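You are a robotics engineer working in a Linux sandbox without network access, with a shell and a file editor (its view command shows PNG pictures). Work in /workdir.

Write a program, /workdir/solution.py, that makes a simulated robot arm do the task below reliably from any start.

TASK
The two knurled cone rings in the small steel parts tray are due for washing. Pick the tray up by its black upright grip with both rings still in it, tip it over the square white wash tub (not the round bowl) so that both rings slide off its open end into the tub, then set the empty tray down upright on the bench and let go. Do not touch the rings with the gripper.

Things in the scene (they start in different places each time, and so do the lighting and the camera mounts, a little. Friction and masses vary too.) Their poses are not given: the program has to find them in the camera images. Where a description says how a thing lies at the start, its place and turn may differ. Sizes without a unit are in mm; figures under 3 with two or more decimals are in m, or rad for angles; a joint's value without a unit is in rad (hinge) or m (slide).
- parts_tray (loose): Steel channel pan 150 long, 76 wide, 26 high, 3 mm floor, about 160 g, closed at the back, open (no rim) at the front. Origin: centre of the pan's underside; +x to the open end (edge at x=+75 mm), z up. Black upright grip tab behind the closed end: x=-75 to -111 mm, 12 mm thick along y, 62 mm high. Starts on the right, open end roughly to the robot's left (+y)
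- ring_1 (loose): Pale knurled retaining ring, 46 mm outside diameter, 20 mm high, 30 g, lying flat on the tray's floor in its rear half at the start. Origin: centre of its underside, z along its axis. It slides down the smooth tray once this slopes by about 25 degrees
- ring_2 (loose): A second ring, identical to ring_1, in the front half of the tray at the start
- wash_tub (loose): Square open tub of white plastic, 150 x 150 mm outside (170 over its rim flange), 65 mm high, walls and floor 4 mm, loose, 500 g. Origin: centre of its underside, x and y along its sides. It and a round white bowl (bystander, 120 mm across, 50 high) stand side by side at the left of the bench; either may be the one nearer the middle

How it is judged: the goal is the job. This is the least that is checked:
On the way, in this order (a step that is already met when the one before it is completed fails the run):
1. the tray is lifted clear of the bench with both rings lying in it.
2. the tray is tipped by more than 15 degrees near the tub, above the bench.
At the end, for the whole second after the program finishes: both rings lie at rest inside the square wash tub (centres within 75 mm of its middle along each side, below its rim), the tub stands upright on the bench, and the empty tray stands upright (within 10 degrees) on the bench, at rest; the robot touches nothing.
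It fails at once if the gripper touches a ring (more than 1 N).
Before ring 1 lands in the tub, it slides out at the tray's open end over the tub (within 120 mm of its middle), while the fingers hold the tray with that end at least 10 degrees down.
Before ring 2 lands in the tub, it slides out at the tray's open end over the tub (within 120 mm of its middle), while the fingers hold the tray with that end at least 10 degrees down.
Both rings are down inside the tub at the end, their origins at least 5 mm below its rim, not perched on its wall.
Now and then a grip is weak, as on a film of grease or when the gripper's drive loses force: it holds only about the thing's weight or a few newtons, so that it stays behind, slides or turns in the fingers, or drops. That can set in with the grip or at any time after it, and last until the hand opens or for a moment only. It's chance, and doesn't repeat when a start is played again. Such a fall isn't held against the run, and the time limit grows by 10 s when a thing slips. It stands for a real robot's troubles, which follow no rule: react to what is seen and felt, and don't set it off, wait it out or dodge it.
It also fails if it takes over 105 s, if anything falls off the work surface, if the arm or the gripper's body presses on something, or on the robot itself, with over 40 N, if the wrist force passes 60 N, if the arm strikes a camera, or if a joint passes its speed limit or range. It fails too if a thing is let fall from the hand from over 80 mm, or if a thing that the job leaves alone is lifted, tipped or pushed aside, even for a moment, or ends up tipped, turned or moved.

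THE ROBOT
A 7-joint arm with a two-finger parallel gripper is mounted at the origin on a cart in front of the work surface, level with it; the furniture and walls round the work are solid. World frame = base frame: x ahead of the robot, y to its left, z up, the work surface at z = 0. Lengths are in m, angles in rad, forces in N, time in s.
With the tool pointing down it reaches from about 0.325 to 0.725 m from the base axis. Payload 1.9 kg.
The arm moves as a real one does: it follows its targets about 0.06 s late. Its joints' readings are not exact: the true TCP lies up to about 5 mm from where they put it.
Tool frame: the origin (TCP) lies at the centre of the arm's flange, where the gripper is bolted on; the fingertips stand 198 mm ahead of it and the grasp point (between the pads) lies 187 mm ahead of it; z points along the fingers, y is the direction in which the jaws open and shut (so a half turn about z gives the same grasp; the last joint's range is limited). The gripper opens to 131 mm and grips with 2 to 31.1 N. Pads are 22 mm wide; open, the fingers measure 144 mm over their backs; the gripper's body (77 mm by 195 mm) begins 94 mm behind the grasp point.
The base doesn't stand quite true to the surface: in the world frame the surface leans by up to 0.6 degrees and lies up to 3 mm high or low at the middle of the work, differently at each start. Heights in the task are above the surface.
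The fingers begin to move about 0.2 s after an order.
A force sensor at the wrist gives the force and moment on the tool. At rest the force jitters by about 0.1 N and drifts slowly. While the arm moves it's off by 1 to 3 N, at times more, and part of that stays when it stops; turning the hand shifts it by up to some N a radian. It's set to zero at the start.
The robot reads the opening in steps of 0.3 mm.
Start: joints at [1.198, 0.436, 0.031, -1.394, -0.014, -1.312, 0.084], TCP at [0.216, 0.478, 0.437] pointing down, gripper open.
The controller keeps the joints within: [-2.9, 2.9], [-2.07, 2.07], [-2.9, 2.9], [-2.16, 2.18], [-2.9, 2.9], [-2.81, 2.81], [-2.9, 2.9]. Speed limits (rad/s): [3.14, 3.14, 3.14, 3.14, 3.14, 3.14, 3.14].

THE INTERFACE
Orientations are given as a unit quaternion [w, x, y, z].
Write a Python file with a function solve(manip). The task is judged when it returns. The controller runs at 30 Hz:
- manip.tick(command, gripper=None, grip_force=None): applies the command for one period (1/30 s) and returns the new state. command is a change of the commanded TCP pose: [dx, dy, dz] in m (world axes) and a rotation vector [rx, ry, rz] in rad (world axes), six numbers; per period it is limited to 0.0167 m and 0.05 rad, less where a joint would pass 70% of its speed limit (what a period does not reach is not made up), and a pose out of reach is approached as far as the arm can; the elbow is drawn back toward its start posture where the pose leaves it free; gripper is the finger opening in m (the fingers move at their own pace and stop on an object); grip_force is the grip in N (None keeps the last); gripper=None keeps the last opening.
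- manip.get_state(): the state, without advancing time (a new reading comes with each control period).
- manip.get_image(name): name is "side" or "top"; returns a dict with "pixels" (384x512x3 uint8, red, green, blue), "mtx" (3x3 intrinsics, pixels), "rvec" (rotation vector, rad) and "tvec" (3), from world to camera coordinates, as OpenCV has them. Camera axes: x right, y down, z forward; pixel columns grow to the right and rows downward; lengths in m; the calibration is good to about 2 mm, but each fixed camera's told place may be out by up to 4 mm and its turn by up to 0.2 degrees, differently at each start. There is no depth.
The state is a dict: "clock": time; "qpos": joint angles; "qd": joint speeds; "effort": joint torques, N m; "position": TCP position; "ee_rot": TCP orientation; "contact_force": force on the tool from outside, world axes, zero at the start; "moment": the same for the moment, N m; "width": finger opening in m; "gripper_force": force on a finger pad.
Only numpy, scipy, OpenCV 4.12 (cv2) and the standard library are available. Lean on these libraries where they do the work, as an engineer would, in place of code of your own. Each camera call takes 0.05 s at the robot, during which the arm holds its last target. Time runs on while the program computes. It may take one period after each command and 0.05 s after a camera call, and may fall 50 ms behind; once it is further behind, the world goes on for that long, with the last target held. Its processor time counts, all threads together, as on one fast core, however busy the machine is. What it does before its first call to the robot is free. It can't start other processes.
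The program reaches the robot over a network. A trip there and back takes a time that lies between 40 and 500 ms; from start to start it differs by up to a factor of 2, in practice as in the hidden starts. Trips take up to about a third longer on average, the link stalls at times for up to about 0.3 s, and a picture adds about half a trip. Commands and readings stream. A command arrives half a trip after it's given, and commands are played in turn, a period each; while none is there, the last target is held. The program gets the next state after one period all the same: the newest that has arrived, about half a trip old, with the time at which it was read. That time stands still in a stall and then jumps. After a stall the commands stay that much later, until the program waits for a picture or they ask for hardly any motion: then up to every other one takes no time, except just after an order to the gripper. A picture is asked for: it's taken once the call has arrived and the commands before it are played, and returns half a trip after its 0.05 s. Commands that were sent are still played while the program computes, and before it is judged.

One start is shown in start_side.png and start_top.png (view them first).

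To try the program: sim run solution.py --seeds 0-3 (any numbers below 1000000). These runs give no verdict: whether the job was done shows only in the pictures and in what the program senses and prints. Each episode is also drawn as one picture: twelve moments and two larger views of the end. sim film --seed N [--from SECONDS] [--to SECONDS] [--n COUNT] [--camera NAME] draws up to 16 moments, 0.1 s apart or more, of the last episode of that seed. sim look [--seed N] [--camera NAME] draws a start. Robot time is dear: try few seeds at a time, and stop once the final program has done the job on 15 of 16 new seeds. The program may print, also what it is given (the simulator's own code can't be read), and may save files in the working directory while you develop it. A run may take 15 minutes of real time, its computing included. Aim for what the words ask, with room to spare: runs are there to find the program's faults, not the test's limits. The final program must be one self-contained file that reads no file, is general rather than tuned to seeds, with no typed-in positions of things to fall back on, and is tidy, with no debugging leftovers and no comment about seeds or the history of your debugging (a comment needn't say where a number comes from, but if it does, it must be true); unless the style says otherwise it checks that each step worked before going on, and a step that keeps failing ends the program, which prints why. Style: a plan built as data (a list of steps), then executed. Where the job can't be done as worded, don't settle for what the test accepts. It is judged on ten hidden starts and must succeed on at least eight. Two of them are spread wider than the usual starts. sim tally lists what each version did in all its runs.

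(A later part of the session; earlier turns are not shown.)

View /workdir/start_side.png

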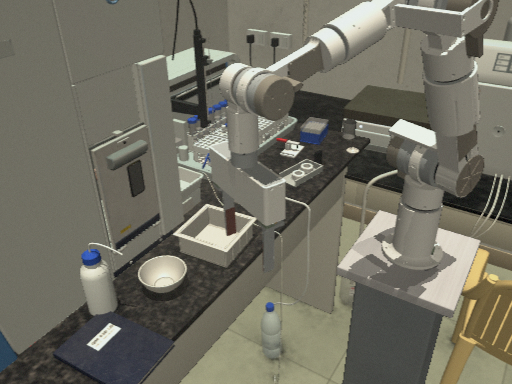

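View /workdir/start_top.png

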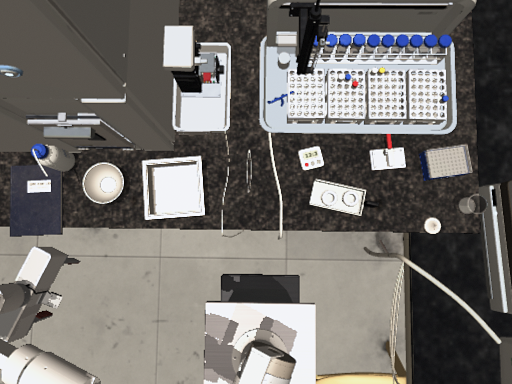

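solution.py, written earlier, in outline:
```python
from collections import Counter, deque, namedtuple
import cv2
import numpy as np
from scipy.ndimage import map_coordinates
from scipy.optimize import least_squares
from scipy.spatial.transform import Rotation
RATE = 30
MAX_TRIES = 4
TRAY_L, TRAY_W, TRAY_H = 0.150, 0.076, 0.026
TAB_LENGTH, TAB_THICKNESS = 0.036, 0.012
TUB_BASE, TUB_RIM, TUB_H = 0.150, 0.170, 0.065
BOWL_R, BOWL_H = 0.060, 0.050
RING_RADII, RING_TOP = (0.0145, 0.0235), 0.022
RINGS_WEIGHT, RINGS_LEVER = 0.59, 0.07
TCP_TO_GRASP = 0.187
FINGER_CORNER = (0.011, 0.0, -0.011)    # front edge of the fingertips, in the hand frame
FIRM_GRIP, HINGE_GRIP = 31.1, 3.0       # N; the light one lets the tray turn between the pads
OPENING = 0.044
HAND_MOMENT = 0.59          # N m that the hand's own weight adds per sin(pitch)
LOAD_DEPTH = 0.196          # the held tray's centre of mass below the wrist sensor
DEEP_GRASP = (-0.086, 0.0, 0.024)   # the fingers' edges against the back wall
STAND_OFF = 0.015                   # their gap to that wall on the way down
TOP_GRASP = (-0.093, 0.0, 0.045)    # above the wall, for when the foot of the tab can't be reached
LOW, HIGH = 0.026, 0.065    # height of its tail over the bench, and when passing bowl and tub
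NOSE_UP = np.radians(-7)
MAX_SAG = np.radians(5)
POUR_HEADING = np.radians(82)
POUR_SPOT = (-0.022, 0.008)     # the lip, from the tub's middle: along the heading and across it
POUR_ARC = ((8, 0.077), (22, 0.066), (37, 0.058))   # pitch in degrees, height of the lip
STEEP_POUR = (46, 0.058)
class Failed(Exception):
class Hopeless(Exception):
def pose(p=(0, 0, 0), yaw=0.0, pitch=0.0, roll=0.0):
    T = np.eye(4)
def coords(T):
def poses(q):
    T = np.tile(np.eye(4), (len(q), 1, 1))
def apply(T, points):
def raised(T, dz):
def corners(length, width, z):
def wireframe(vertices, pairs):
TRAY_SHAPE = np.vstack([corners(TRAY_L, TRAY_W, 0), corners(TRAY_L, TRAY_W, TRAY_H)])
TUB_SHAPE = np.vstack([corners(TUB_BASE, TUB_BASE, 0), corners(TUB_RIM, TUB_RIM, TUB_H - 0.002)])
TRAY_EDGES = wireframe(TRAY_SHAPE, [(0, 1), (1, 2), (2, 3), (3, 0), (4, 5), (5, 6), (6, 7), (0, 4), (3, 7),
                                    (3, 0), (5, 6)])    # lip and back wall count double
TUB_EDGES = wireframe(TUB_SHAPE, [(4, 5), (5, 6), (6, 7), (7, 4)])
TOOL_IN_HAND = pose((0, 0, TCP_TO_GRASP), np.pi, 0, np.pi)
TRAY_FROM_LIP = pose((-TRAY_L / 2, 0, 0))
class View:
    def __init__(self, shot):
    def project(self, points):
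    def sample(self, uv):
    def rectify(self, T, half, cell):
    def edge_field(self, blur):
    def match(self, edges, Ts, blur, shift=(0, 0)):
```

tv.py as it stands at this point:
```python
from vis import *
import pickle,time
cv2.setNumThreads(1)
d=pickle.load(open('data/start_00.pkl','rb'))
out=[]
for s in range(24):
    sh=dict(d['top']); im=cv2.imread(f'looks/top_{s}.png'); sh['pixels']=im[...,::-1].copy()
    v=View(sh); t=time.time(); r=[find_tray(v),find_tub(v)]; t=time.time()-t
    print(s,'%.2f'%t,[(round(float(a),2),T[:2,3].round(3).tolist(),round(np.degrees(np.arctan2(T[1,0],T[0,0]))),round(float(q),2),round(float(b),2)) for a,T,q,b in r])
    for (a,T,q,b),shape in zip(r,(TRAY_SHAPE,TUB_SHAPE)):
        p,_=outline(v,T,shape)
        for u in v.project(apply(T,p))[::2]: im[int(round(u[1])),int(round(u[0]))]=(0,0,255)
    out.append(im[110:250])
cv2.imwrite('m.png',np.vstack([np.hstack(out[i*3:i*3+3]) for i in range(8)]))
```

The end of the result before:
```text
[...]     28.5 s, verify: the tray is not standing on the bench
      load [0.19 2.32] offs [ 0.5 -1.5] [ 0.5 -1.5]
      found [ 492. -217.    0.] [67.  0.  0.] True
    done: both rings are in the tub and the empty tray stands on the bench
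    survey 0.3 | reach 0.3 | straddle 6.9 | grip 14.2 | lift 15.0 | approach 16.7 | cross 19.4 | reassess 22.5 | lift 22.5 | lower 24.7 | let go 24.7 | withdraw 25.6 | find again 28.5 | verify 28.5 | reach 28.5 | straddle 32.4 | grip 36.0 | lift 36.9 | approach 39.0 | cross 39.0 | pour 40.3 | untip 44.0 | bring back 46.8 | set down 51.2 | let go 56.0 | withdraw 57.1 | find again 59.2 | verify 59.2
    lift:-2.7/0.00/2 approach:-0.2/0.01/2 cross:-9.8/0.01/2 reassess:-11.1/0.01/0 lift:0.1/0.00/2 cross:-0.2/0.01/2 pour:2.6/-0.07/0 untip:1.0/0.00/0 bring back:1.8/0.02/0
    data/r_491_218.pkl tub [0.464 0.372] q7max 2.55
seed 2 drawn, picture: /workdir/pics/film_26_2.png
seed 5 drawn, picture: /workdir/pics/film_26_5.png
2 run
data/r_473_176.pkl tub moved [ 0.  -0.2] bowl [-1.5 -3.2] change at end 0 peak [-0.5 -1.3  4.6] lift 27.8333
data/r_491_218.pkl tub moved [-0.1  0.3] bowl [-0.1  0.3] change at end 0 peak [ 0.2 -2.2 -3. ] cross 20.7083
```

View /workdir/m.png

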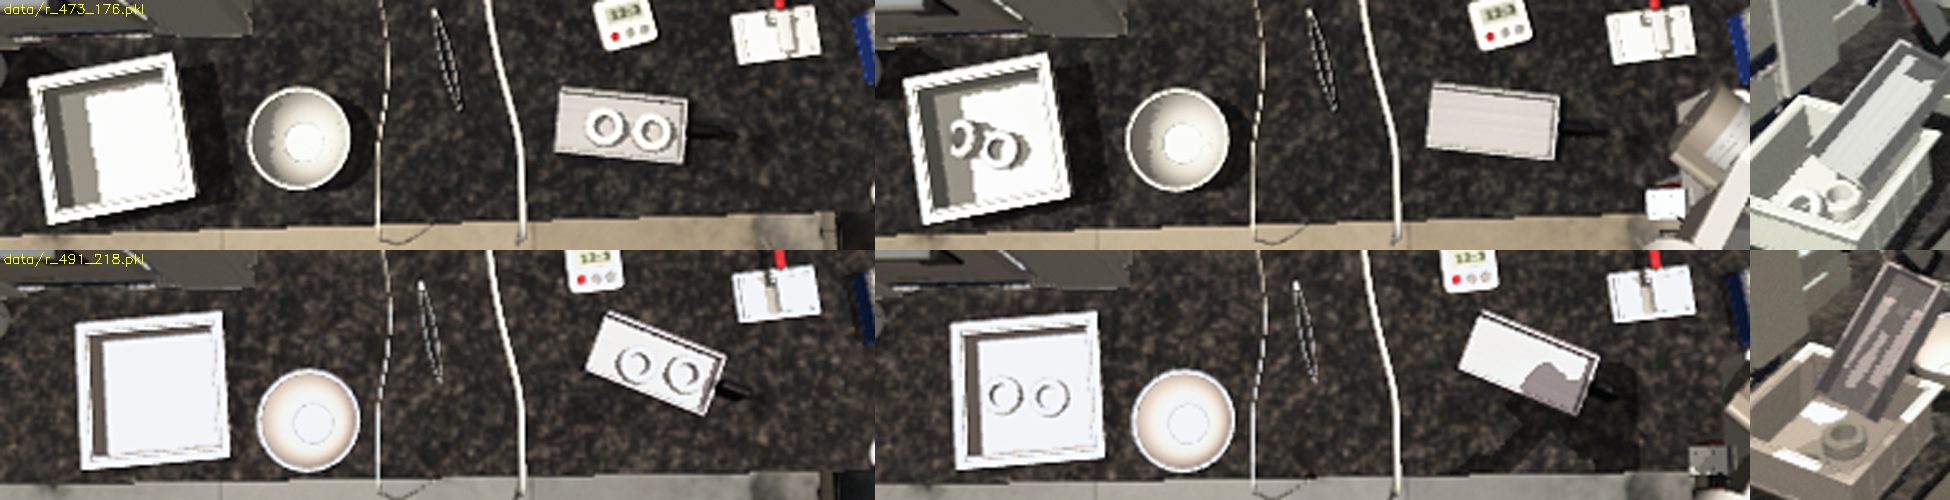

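```bash
cd /workdir; for s in $(seq 24 99); do p=$(sim look --seed $s --camera top | awk '{print $2}'); cp $p looks/top_$s.png; done
cat > tv.py <<'E'
from solution import *
import pickle
d=pickle.load(open('data/start_00.pkl','rb')); R=[]; out=[]
for s in range(100):
    sh=dict(d['top']); im=cv2.imread(f'looks/top_{s}.png'); sh['pixels']=im[...,::-1].copy(); v=View(sh)
    tray,tub=find_standing_tray(v),find_tub(v)
    if tray is None or tub is None: print(s,'MISSING',tray is None,tub is None); out.append(im[110:250]); continue
    b=find_bowl(v,tub); n=rings_in_tray(v,tray)
    if b is None or n!=2: print(s,b,n); out.append(im[110:250]); continue
    R.append([s,*coords(tray)[[0,1,3]],*coords(tub)[[0,1,3]],*b[:2]])
R=np.array(R); np.set_printoptions(precision=3,suppress=True); print(R.min(0),R.max(0),R[R.argmin(0),0],R[R.argmax(0),0],sep='\n')
if out: cv2.imwrite('m.png',np.vstack(out))
E
python3 tv.py; awk 'length>120' solution.py; sed -n '/^class Arm/,$p' solution.py
```

```text
38 [4.35203082e-01 4.87864895e-01 1.38777878e-17] 0
48 MISSING True False
49 MISSING True False
[ 0.     0.39  -0.39   1.051  0.407  0.212  1.276  0.382  0.175]
[99.     0.548 -0.077  2.303  0.485  0.454  1.806  0.5    0.506]
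[ 0. 22. 31. 52. 33. 33. 40. 98. 92.]
[99. 13.  7. 73. 27.  7. 46. 56.  4.]
class Arm:
    """Moves the hand frame and keeps the recent readings."""

    def __init__(self, manip):
        self.manip = manip
        self.state = manip.get_state()
        self.readings = deque([self.state], maxlen=RATE)
        self.opening, self.grip_force = None, FIRM_GRIP
        self.target = self.hand()
        self.wait(0.3)

    def hand(self):
        T = np.eye(4)
        T[:3, :3] = Rotation.from_quat(self.state["ee_rot"], scalar_first=True).as_matrix()
        T[:3, 3] = self.state["position"]
        return T @ np.linalg.inv(TOOL_IN_HAND)

    def recent(self, key, count=6):
        return np.median([s[key] for s in list(self.readings)[-count:]], axis=0)

    def weight(self, count=6):
        return -self.recent("contact_force", count)[2]

    def moments(self, count, carried=0.0):
        """The last moments that turn the hand's front down, less what tilting and speeding up add to
        them, and the hand's accelerations in g."""
        states = list(self.readings)[-count - 2:]
        t = np.array([s["clock"] for s in states])
        tools = Rotation.from_quat([s["ee_rot"] for s in states], scalar_first=True).as_matrix()
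        middle = np.array([s["position"] for s in states]) + 0.1 * tools[:, :, 2]
        pull = np.gradient(np.gradient(middle, t, axis=0), t, axis=0) / 9.81
        read = np.sum([s["moment"] for s in states] * tools[:, :, 1], axis=1)
        added = -(HAND_MOMENT + carried * LOAD_DEPTH) * np.sum((pull + (0, 0, 1)) * tools[:, :, 0], axis=1)
        return (read - added)[-count:], np.linalg.norm(pull, axis=1)

    def moment(self, count=6, carried=0.0):
        return np.median(self.moments(count, carried)[0])

    def look(self, camera):
        return View(self.manip.get_image(camera))

    def tick(self, target=None):
        target = self.target if target is None else target
        old, new = self.target @ TOOL_IN_HAND, target @ TOOL_IN_HAND
        turn = Rotation.from_matrix(new[:3, :3] @ old[:3, :3].T).as_rotvec()
        state = self.manip.tick(np.r_[new[:3, 3] - old[:3, 3], turn],
                                gripper=self.opening, grip_force=self.grip_force)
        if state["clock"] > self.state["clock"]:
            self.readings.append(state)
        self.state, self.target = state, target

    def wait(self, seconds):
        """Hold still until the readings are that much newer."""
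        until = self.state["clock"] + seconds
        while self.state["clock"] < until:
            self.tick()

    def lead(self):
        """How far the target is ahead of the newest reading, at the wrist or the fingers."""
        ends = [[0, 0, 0], [0, 0, TCP_TO_GRASP]]
        return np.linalg.norm(apply(self.target, ends) - apply(self.hand(), ends), axis=1).max()

    def settle(self, stop=None):
        """Wait until the hand has arrived, or has stood still somewhere else for a while."""
        since, where = self.state["clock"], self.state["position"]
        while self.lead() > 0.001 and self.state["clock"] < since + 1.0:
            self.tick()
            if stop and stop():
                return False
            if np.linalg.norm(self.state["position"] - where) > 0.001:
                since, where = self.state["clock"], self.state["position"]
        return True

    def move(self, waypoints, speed=0.2, turn_rate=0.6, stop=None, max_lead=np.inf):
        """Follow a smoothed path; False if stop() ended it, with the waypoints passed removed from the list."""
        knots = np.array([coords(T) for T in (self.target, *waypoints)])
        legs = np.diff(knots, axis=0)
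        times = np.cumsum([0, *np.maximum(np.linalg.norm(legs[:, :3], axis=1) / speed,
                                          np.linalg.norm(legs[:, 3:], axis=1) / turn_rate) + 1e-6])
        window = np.hanning(11 if speed < 0.15 else 19)
        t = np.arange(1 - len(window), times[-1] * RATE + len(window)) / RATE
        path = np.column_stack([np.convolve(np.interp(t, times, k), window / window.sum(), "valid")
                                for k in knots.T])
        turns = list(times[1:-1])
        for now, q in zip(t[len(window) // 2:], path):
            self.tick(pose(q[:3], *q[3:]))
            while turns and now >= turns[0]:
                del turns[0], waypoints[0]
            held_up = self.state["clock"]
            while True:
                if stop and stop():
                    return False
                if self.lead() <= max_lead:
                    break
                if self.state["clock"] > held_up + 1.5:
                    raise Failed("the arm does not follow")
                self.tick()
        return self.settle(stop)

    def go(self, waypoints, **pace):
        """Move through free space, and make up for what the controller has not reached."""
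        rest = self.recent("contact_force")

        def bumped():
            return np.linalg.norm(self.recent("contact_force") - rest) > 12

        for _ in range(3):
            if not self.move(waypoints, stop=bumped, **pace):
                self.move([self.hand()])
                raise Failed("the hand ran into something")
            if self.lead() < 0.002:
                return
            self.target, waypoints = self.hand(), waypoints[-1:]
        raise Failed("the pose is out of reach")

    def feel(self, goal, speed, moment, force, max_lead=0.004):
        """Creep towards goal and stop where the wrist first feels more; True if it did."""
        self.wait(0.2)
        moment0, force0 = self.moment(), self.recent("contact_force")

        def touched():
            return (abs(self.moment(3) - moment0) > moment
                    or np.linalg.norm(self.recent("contact_force", 3) - force0) > force)

        return not self.move([goal], speed, stop=touched, max_lead=max_lead)

    def set_fingers(self, opening, done):
        self.opening = opening
        until = self.state["clock"] + 2.5
        while not done() and self.state["clock"] < until:
            self.tick()
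        self.wait(0.15)


# --------------------------------------------------------------------- job

class Job:
    """The steps of the plan, and what is known about the scene."""

    def __init__(self, manip):
        self.arm = Arm(manip)
        self.tub = self.bowl = self.empty_tub = None
        self.tray = self.home = None    # where the tray was last known to be, and where it was first taken
        self.taken = DEEP_GRASP         # where the fingers close on the tab
        self.grasp = pose(self.taken)   # the hand in the tray's frame, after any slip
        self.blocked = False            # something stopped the fingers on their last way down
        self.side_offset = None         # the side camera's error against the top camera, in pixels
        self.hand_offset = None         # the same against the arm
        self.tare = (0.0, 0.0)          # moment and weight read with the hand empty
        self.load = (0.0, 0.0)          # what the level tray adds to them
        self.stands, self.emptied = True, False

    # -- looking

    def survey(self):
        top = self.arm.look("top")
        self.tub, self.tray = find_tub(top), find_standing_tray(top)
        if self.tub is None or self.tray is None:
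            raise Failed(f"the {'tub' if self.tub is None else 'tray'} is not to be seen")
        self.bowl = find_bowl(top, self.tub)
        self.empty_tub = tub_contents(top, self.tub)
        self.side_offset = self.arm.look("side").offset(TUB_EDGES, self.tub)

    def find_again(self):
        """Locate the tray after letting go of it; it may have knocked the tub or the bowl."""
        top, side = self.arm.look("top"), self.arm.look("side")
        tub = find_tub(top)
        self.tub = self.tub if tub is None else tub
        bowl = find_bowl(top, self.tub)
        self.bowl = self.bowl if bowl is None else bowl
        tray = find_loose_tray(top, side, self.side_offset, self.tray)
        standing = None
        if tray is None or (tray[2, 3] < 0.012 and tray[2, 2] > np.cos(np.radians(8))):
            standing = find_standing_tray(top, (self.tray if tray is None else tray)[:2, 3], (0.16, 0.25))
        if tray is None and standing is None:
            raise Failed("the tray is not to be seen")
        self.stands = standing is not None
        self.tray = standing if self.stands else tray
        self.emptied = not rings_in_tray(top, self.tray)

    def verify(self):
        if not self.stands:
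            raise Failed("the tray is not standing on the bench")
        if not self.emptied:
            raise Failed("the tray is not empty")
        count = rings_in_tub(tub_contents(self.arm.look("top"), self.tub), self.empty_tub)
        if count < 2:
            raise Hopeless(f"the tray is empty, but only {count} of the rings can be made out in the tub")

    def held_tray(self):
        """The tray as the side camera sees it in the hand, and by how much it has turned there."""
        hand = self.arm.hand()
        self.tray = hand @ np.linalg.inv(self.grasp)
        if self.arm.state["width"] < TAB_THICKNESS / 2:
            raise Failed("the tray has dropped out of the fingers")
        if self.arm.recent("gripper_force") < FIRM_GRIP / 2:
            raise Failed("the grip has lost its force")
        side = self.arm.look("side")
        seen = find_held_tray(side, self.hand_offset, hand, self.taken)
        if seen is None:
            raise Failed("the tray is not to be seen in the hand")
        return side, seen, coords(np.linalg.inv(self.tray) @ seen)[4]

    def check_hold(self):
        side, seen, sag = self.held_tray()
        if abs(sag) > MAX_SAG + 0.1 * max(0, coords(self.tray)[4]):
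            raise Failed(f"the tray has turned by {np.degrees(sag):.0f} degrees in the fingers")
        if self.load_error(self.arm.moment(6, self.load[1])) > 0.07:
            raise Failed("the tray does not hang freely from the hand")
        return side, seen

    # -- gripping

    def reach(self):
        arm = self.arm
        arm.opening = OPENING
        tail = apply(self.tray, [-TRAY_L / 2 - TAB_LENGTH / 2, 0, 0])
        in_bowl = self.over_bowl([tail], 0.02) and tail[2] < BOWL_H - 0.01
        self.taken = TOP_GRASP if in_bowl or self.blocked else DEEP_GRASP
        self.grasp = pose(self.taken)
        above = self.tray @ pose((self.taken[0] - self.stand_off(), 0, 0.092))
        here, there = coords(arm.target), coords(above)
        path = [raised(above, 0.05), above]
        if np.linalg.norm(there[:2] - here[:2]) > 0.4:      # swing round the arm's base
            half = (here + there) / 2
            half[:2] *= max(1, 0.42 / np.linalg.norm(half[:2]))
            path.insert(0, pose((*half[:2], max(here[2], 0.2)), *half[3:]))
        arm.go(path, speed=0.35, turn_rate=1.2)

    def stand_off(self):
        return STAND_OFF if self.taken is DEEP_GRASP else 0.0

    def straddle(self):
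        """Lower the open fingers on either side of the tab and bring them up to the back wall."""
        arm = self.arm
        down = self.tray @ self.grasp @ pose((-self.stand_off(), 0, 0))
        self.blocked = False
        if arm.feel(down, 0.04, moment=0.12, force=4, max_lead=0.006):
            arm.move([arm.hand() @ pose((0, 0, 0.004))], 0.05)
            short = (np.linalg.inv(down) @ arm.target)[2, 3]
            self.blocked = short > 0.012
            if self.blocked:
                raise Failed("the fingers met something on the way down")
            self.grasp = raised(self.grasp, short)
        arm.wait(0.1)
        self.tare = (arm.moment(), arm.weight())
        if self.stand_off():
            arm.feel(arm.target @ pose((STAND_OFF + 0.010, 0, 0)), 0.012, moment=0.04, force=4)
            arm.settle()

    def grip(self):
        arm = self.arm
        arm.grip_force = FIRM_GRIP
        arm.set_fingers(0.0, lambda: arm.state["width"] < TAB_THICKNESS + 0.002)
        if abs(arm.state["width"] - TAB_THICKNESS) > 0.003:
            raise Failed(f"the fingers closed to {arm.state['width'] * 1000:.0f} mm, not on the tab")
        self.tray = arm.target @ np.linalg.inv(self.grasp)
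        self.home = self.tray if self.home is None else self.home
        self.hand_offset = arm.look("side").offset(TRAY_EDGES, self.tray)

    def lift(self):
        """Bring the tray into its travelling attitude, from wherever it is, and weigh it."""
        arm = self.arm
        x, y, _, heading, pitch, _ = coords(self.tray @ np.linalg.inv(TRAY_FROM_LIP))
        if np.hypot(*(self.tub[:2, 3] - (x, y))) < TUB_BASE / 2:
            x, y = self.pour_spot()
        elif pitch > MAX_SAG:
            y -= 0.012      # free the lip from whatever it has run up against
        height = HIGH if y > self.obstacle_line() - 0.015 else LOW
        goal = self.travelling(x, y, heading, height) @ self.grasp
        arm.move([raised(goal, max(0, arm.target[2, 3] - goal[2, 3]) / 2), goal], 0.1, 0.5)
        arm.wait(0.2)
        weight = np.clip(arm.weight() - self.tare[1], 1.2, 3.0)
        self.load = (arm.moment(6, weight) - self.tare[0], weight)
        if self.load[0] < 0.04:
            raise Failed("the tray has not come up with the hand")
        self.check_hold()

    def reassess(self):
        """After a slip that may be over: take the tray as it now sits in the fingers."""
        _, self.tray, _ = self.held_tray()
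        self.grasp = np.linalg.inv(self.tray) @ self.arm.hand()
        if abs(coords(self.grasp)[4]) > np.radians(32) or self.grasp[2, 3] > TOP_GRASP[2] + 0.005:
            raise Failed("too little of the tab is left between the pads")

    # -- moving the held tray

    def load_error(self, moment):
        """How far a moment is from that of the freely held tray, allowing for rings that slide."""
        pitch = coords(self.arm.hand() @ np.linalg.inv(self.grasp))[4]
        return np.abs(moment - self.tare[0] - self.load[0] * np.cos(pitch)) - 0.15 * max(pitch, 0)

    def feels_wrong(self):
        arm = self.arm
        moments, pull = arm.moments(7, self.load[1])
        errors = self.load_error(moments)
        return (arm.state["width"] < TAB_THICKNESS / 2
                or arm.state["gripper_force"] < FIRM_GRIP / 2
                or np.median(errors) > 0.07 + 0.2 * pull.max()
                or errors[-2:].min() > 0.07 + 0.5 * pull.max())

    def convey(self, trays, speed=0.17, turn_rate=0.6):
        """Take the tray through these poses; stop and look whenever it feels wrong, and at the end."""
        path = [T @ self.grasp for T in trays]
        for _ in range(6):
            arrived = self.arm.move(path, speed, turn_rate, stop=self.feels_wrong)
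            self.arm.settle()
            self.arm.wait(0.1 if arrived else 0.35)
            seen = self.check_hold()
            if arrived:
                return seen
        raise Failed("the load on the wrist keeps changing")

    @staticmethod
    def travelling(x, y, heading, height):
        """The tray, nose up, with its lip over x, y and its tail at that height."""
        rise = (TRAY_L + TAB_LENGTH) * np.sin(-NOSE_UP)
        return pose((x, y, height + rise), heading, NOSE_UP) @ TRAY_FROM_LIP

    def pour_spot(self):
        return apply(pose(self.tub[:3, 3], POUR_HEADING), [*POUR_SPOT, 0])[:2]

    def over_tub(self):
        return self.travelling(*self.pour_spot(), POUR_HEADING, HIGH)

    def tipped(self, degrees, height):
        return pose((*self.pour_spot(), height), POUR_HEADING, np.radians(degrees)) @ TRAY_FROM_LIP

    def over_bowl(self, points, margin=0.0):
        return (self.bowl is not None
                and np.linalg.norm((points - self.bowl)[:, :2], axis=1).min() < BOWL_R + margin)

    def obstacle_line(self):
        """The y at which the bowl or the tub begins."""
        edge = apply(self.tub, TUB_SHAPE)[:, 1].min()
        return min(edge, edge - 3 * BOWL_R if self.bowl is None else self.bowl[1] - BOWL_R)

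    def ramp(self):
        """The tray just short of bowl and tub: low, and high enough to pass over them."""
        x, y = self.pour_spot()[0], self.obstacle_line()
        return self.travelling(x, y - 0.05, POUR_HEADING, LOW), self.travelling(x, y - 0.025, POUR_HEADING, HIGH)

    def approach(self):
        foot, _ = self.ramp()
        if self.tray[1, 3] < foot[1, 3]:
            self.convey([foot], speed=0.15)

    def cross(self):
        _, top = self.ramp()
        if self.tray[1, 3] > top[1, 3]:
            top = raised(self.tray, max(0, top[2, 3] - self.tray[2, 3]))
        self.convey([top, self.over_tub()])

    def pour(self):
        for arc in (POUR_ARC, [STEEP_POUR]):
            side, seen = self.convey([self.tipped(*stage) for stage in arc], turn_rate=0.35)
            if not rings_in_tray(side, seen, 0.52):     # the hand casts ragged shadows here
                self.emptied = True
                self.load = (self.load[0] - RINGS_WEIGHT * RINGS_LEVER, self.load[1] - RINGS_WEIGHT)
                return
        raise Failed("a ring stays in the tray")

    def untip(self):
        if coords(self.tray)[4] > MAX_SAG:
            self.convey([self.tipped(*stage) for stage in POUR_ARC[-2::-1]] + [self.over_tub()])

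    def bring_back(self):
        foot, top = self.ramp()
        path = [T for T in (top, foot) if self.home[1, 3] < T[1, 3] < self.tray[1, 3]]
        self.convey(path + [raised(self.home, LOW + 0.008), raised(self.home, 0.020)])

    def set_down(self):
        arm = self.arm
        if not arm.feel(raised(self.home, -0.012) @ self.grasp, 0.02, moment=0.06, force=3, max_lead=0.003):
            raise Failed("no bench was felt under the tray")
        arm.move([arm.hand()], 0.05)

    def lower(self):
        """After a slip: bring the hand down until the tray is borne by what is under it."""
        arm = self.arm
        self.tray = arm.hand() @ np.linalg.inv(self.grasp)
        if arm.state["width"] < TAB_THICKNESS / 2:
            return
        if coords(self.tray)[4] > MAX_SAG and np.hypot(*(self.tub - self.tray)[:2, 3]) < TUB_RIM:
            arm.feel(self.over_tub() @ self.grasp, 0.06, moment=np.inf, force=6, max_lead=0.012)
        seen = find_held_tray(arm.look("side"), self.hand_offset, arm.hand(), self.taken)
        droop = 0.0 if seen is None else max(0.0, coords(seen)[4])
        x, y, z, heading = coords(arm.target)[:4]
        below = pose((x, y, 0), heading)
        rear_half = apply(below, np.outer(np.linspace(-0.03, 0.10, 8), (1, 0, 0)))
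        support = BOWL_H if self.over_bowl(rear_half) else 0.0
        # A drooping tray reaches further as it levels out, so the hand gives way.
        back = (TRAY_L + TAB_LENGTH) * (1 - np.cos(droop))
        goal = raised(pose(-back * below[:3, 0]) @ arm.target, min(0, support + self.taken[2] + 0.006 - z))
        if arm.feel(goal, 0.03, moment=0.08, force=3):
            arm.grip_force = HINGE_GRIP
            arm.wait(0.5)
            if arm.feel(goal, 0.03, moment=np.inf, force=4):
                arm.move([raised(arm.hand(), 0.001)], 0.05)
        self.tray = arm.hand() @ np.linalg.inv(self.grasp)

    def let_go(self):
        arm = self.arm
        arm.set_fingers(OPENING, lambda: arm.state["width"] > OPENING - 0.003)
        arm.grip_force = FIRM_GRIP
        if arm.state["width"] < OPENING - 0.008:
            raise Failed("the fingers do not open")

    def withdraw(self):
        """Off the tab, then up and aside, out of the cameras' view of the tray and the tub."""
        up = self.arm.target @ pose((-0.006, 0, 0.07))
        x, y, z, heading = coords(up)[:4]
        z = max(z + 0.02, 0.17)
        self.arm.go([up, pose((x, y, z), heading), pose((0.36, min(y - 0.07, -0.33), z), np.pi / 2)], speed=0.3)


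# -------------------------------------------------------------------- plan

# A step with with_rings set is passed over once the tray has been emptied.
Step = namedtuple("Step", "name action then on_failure with_rings", defaults=[False])

PLAN = [
    Step("survey", Job.survey, "reach", "survey"),
    Step("reach", Job.reach, "straddle", "withdraw"),
    Step("straddle", Job.straddle, "grip", "withdraw"),
    Step("grip", Job.grip, "lift", "let go"),
    Step("lift", Job.lift, "approach", "lower"),
    Step("approach", Job.approach, "cross", "reassess", with_rings=True),
    Step("cross", Job.cross, "pour", "reassess", with_rings=True),
    Step("pour", Job.pour, "untip", "reassess", with_rings=True),
    Step("untip", Job.untip, "bring back", "reassess"),
    Step("bring back", Job.bring_back, "set down", "reassess"),
    Step("set down", Job.set_down, "let go", "lower"),
    Step("let go", Job.let_go, "withdraw", "let go"),
    Step("withdraw", Job.withdraw, "find again", "withdraw"),
    Step("find again", Job.find_again, "verify", "find again"),
    Step("verify", Job.verify, None, "reach"),
    # Only after a slip
    Step("reassess", Job.reassess, "lift", "lower"),
    Step("lower", Job.lower, "let go", "let go"),
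]


def solve(manip):
    cv2.setNumThreads(1)
    job = Job(manip)
    steps = {step.name: step for step in PLAN}
    failures = Counter()
    step = PLAN[0]
    try:
        while step:
            try:
                if not (step.with_rings and job.emptied):
                    step.action(job)
                step = steps.get(step.then)
            except Failed as why:
                print(f"{job.arm.state['clock']:.1f} s, {step.name}: {why}")
                failures[step.name] += 1
                if failures[step.name] >= MAX_TRIES:
                    raise Hopeless(f"'{step.name}' keeps failing") from why
                step = steps[step.on_failure]
    except Hopeless as why:
        print(f"stopped: {why}")
    else:
        print("done: both rings are in the tub and the empty tray stands on the bench")
```

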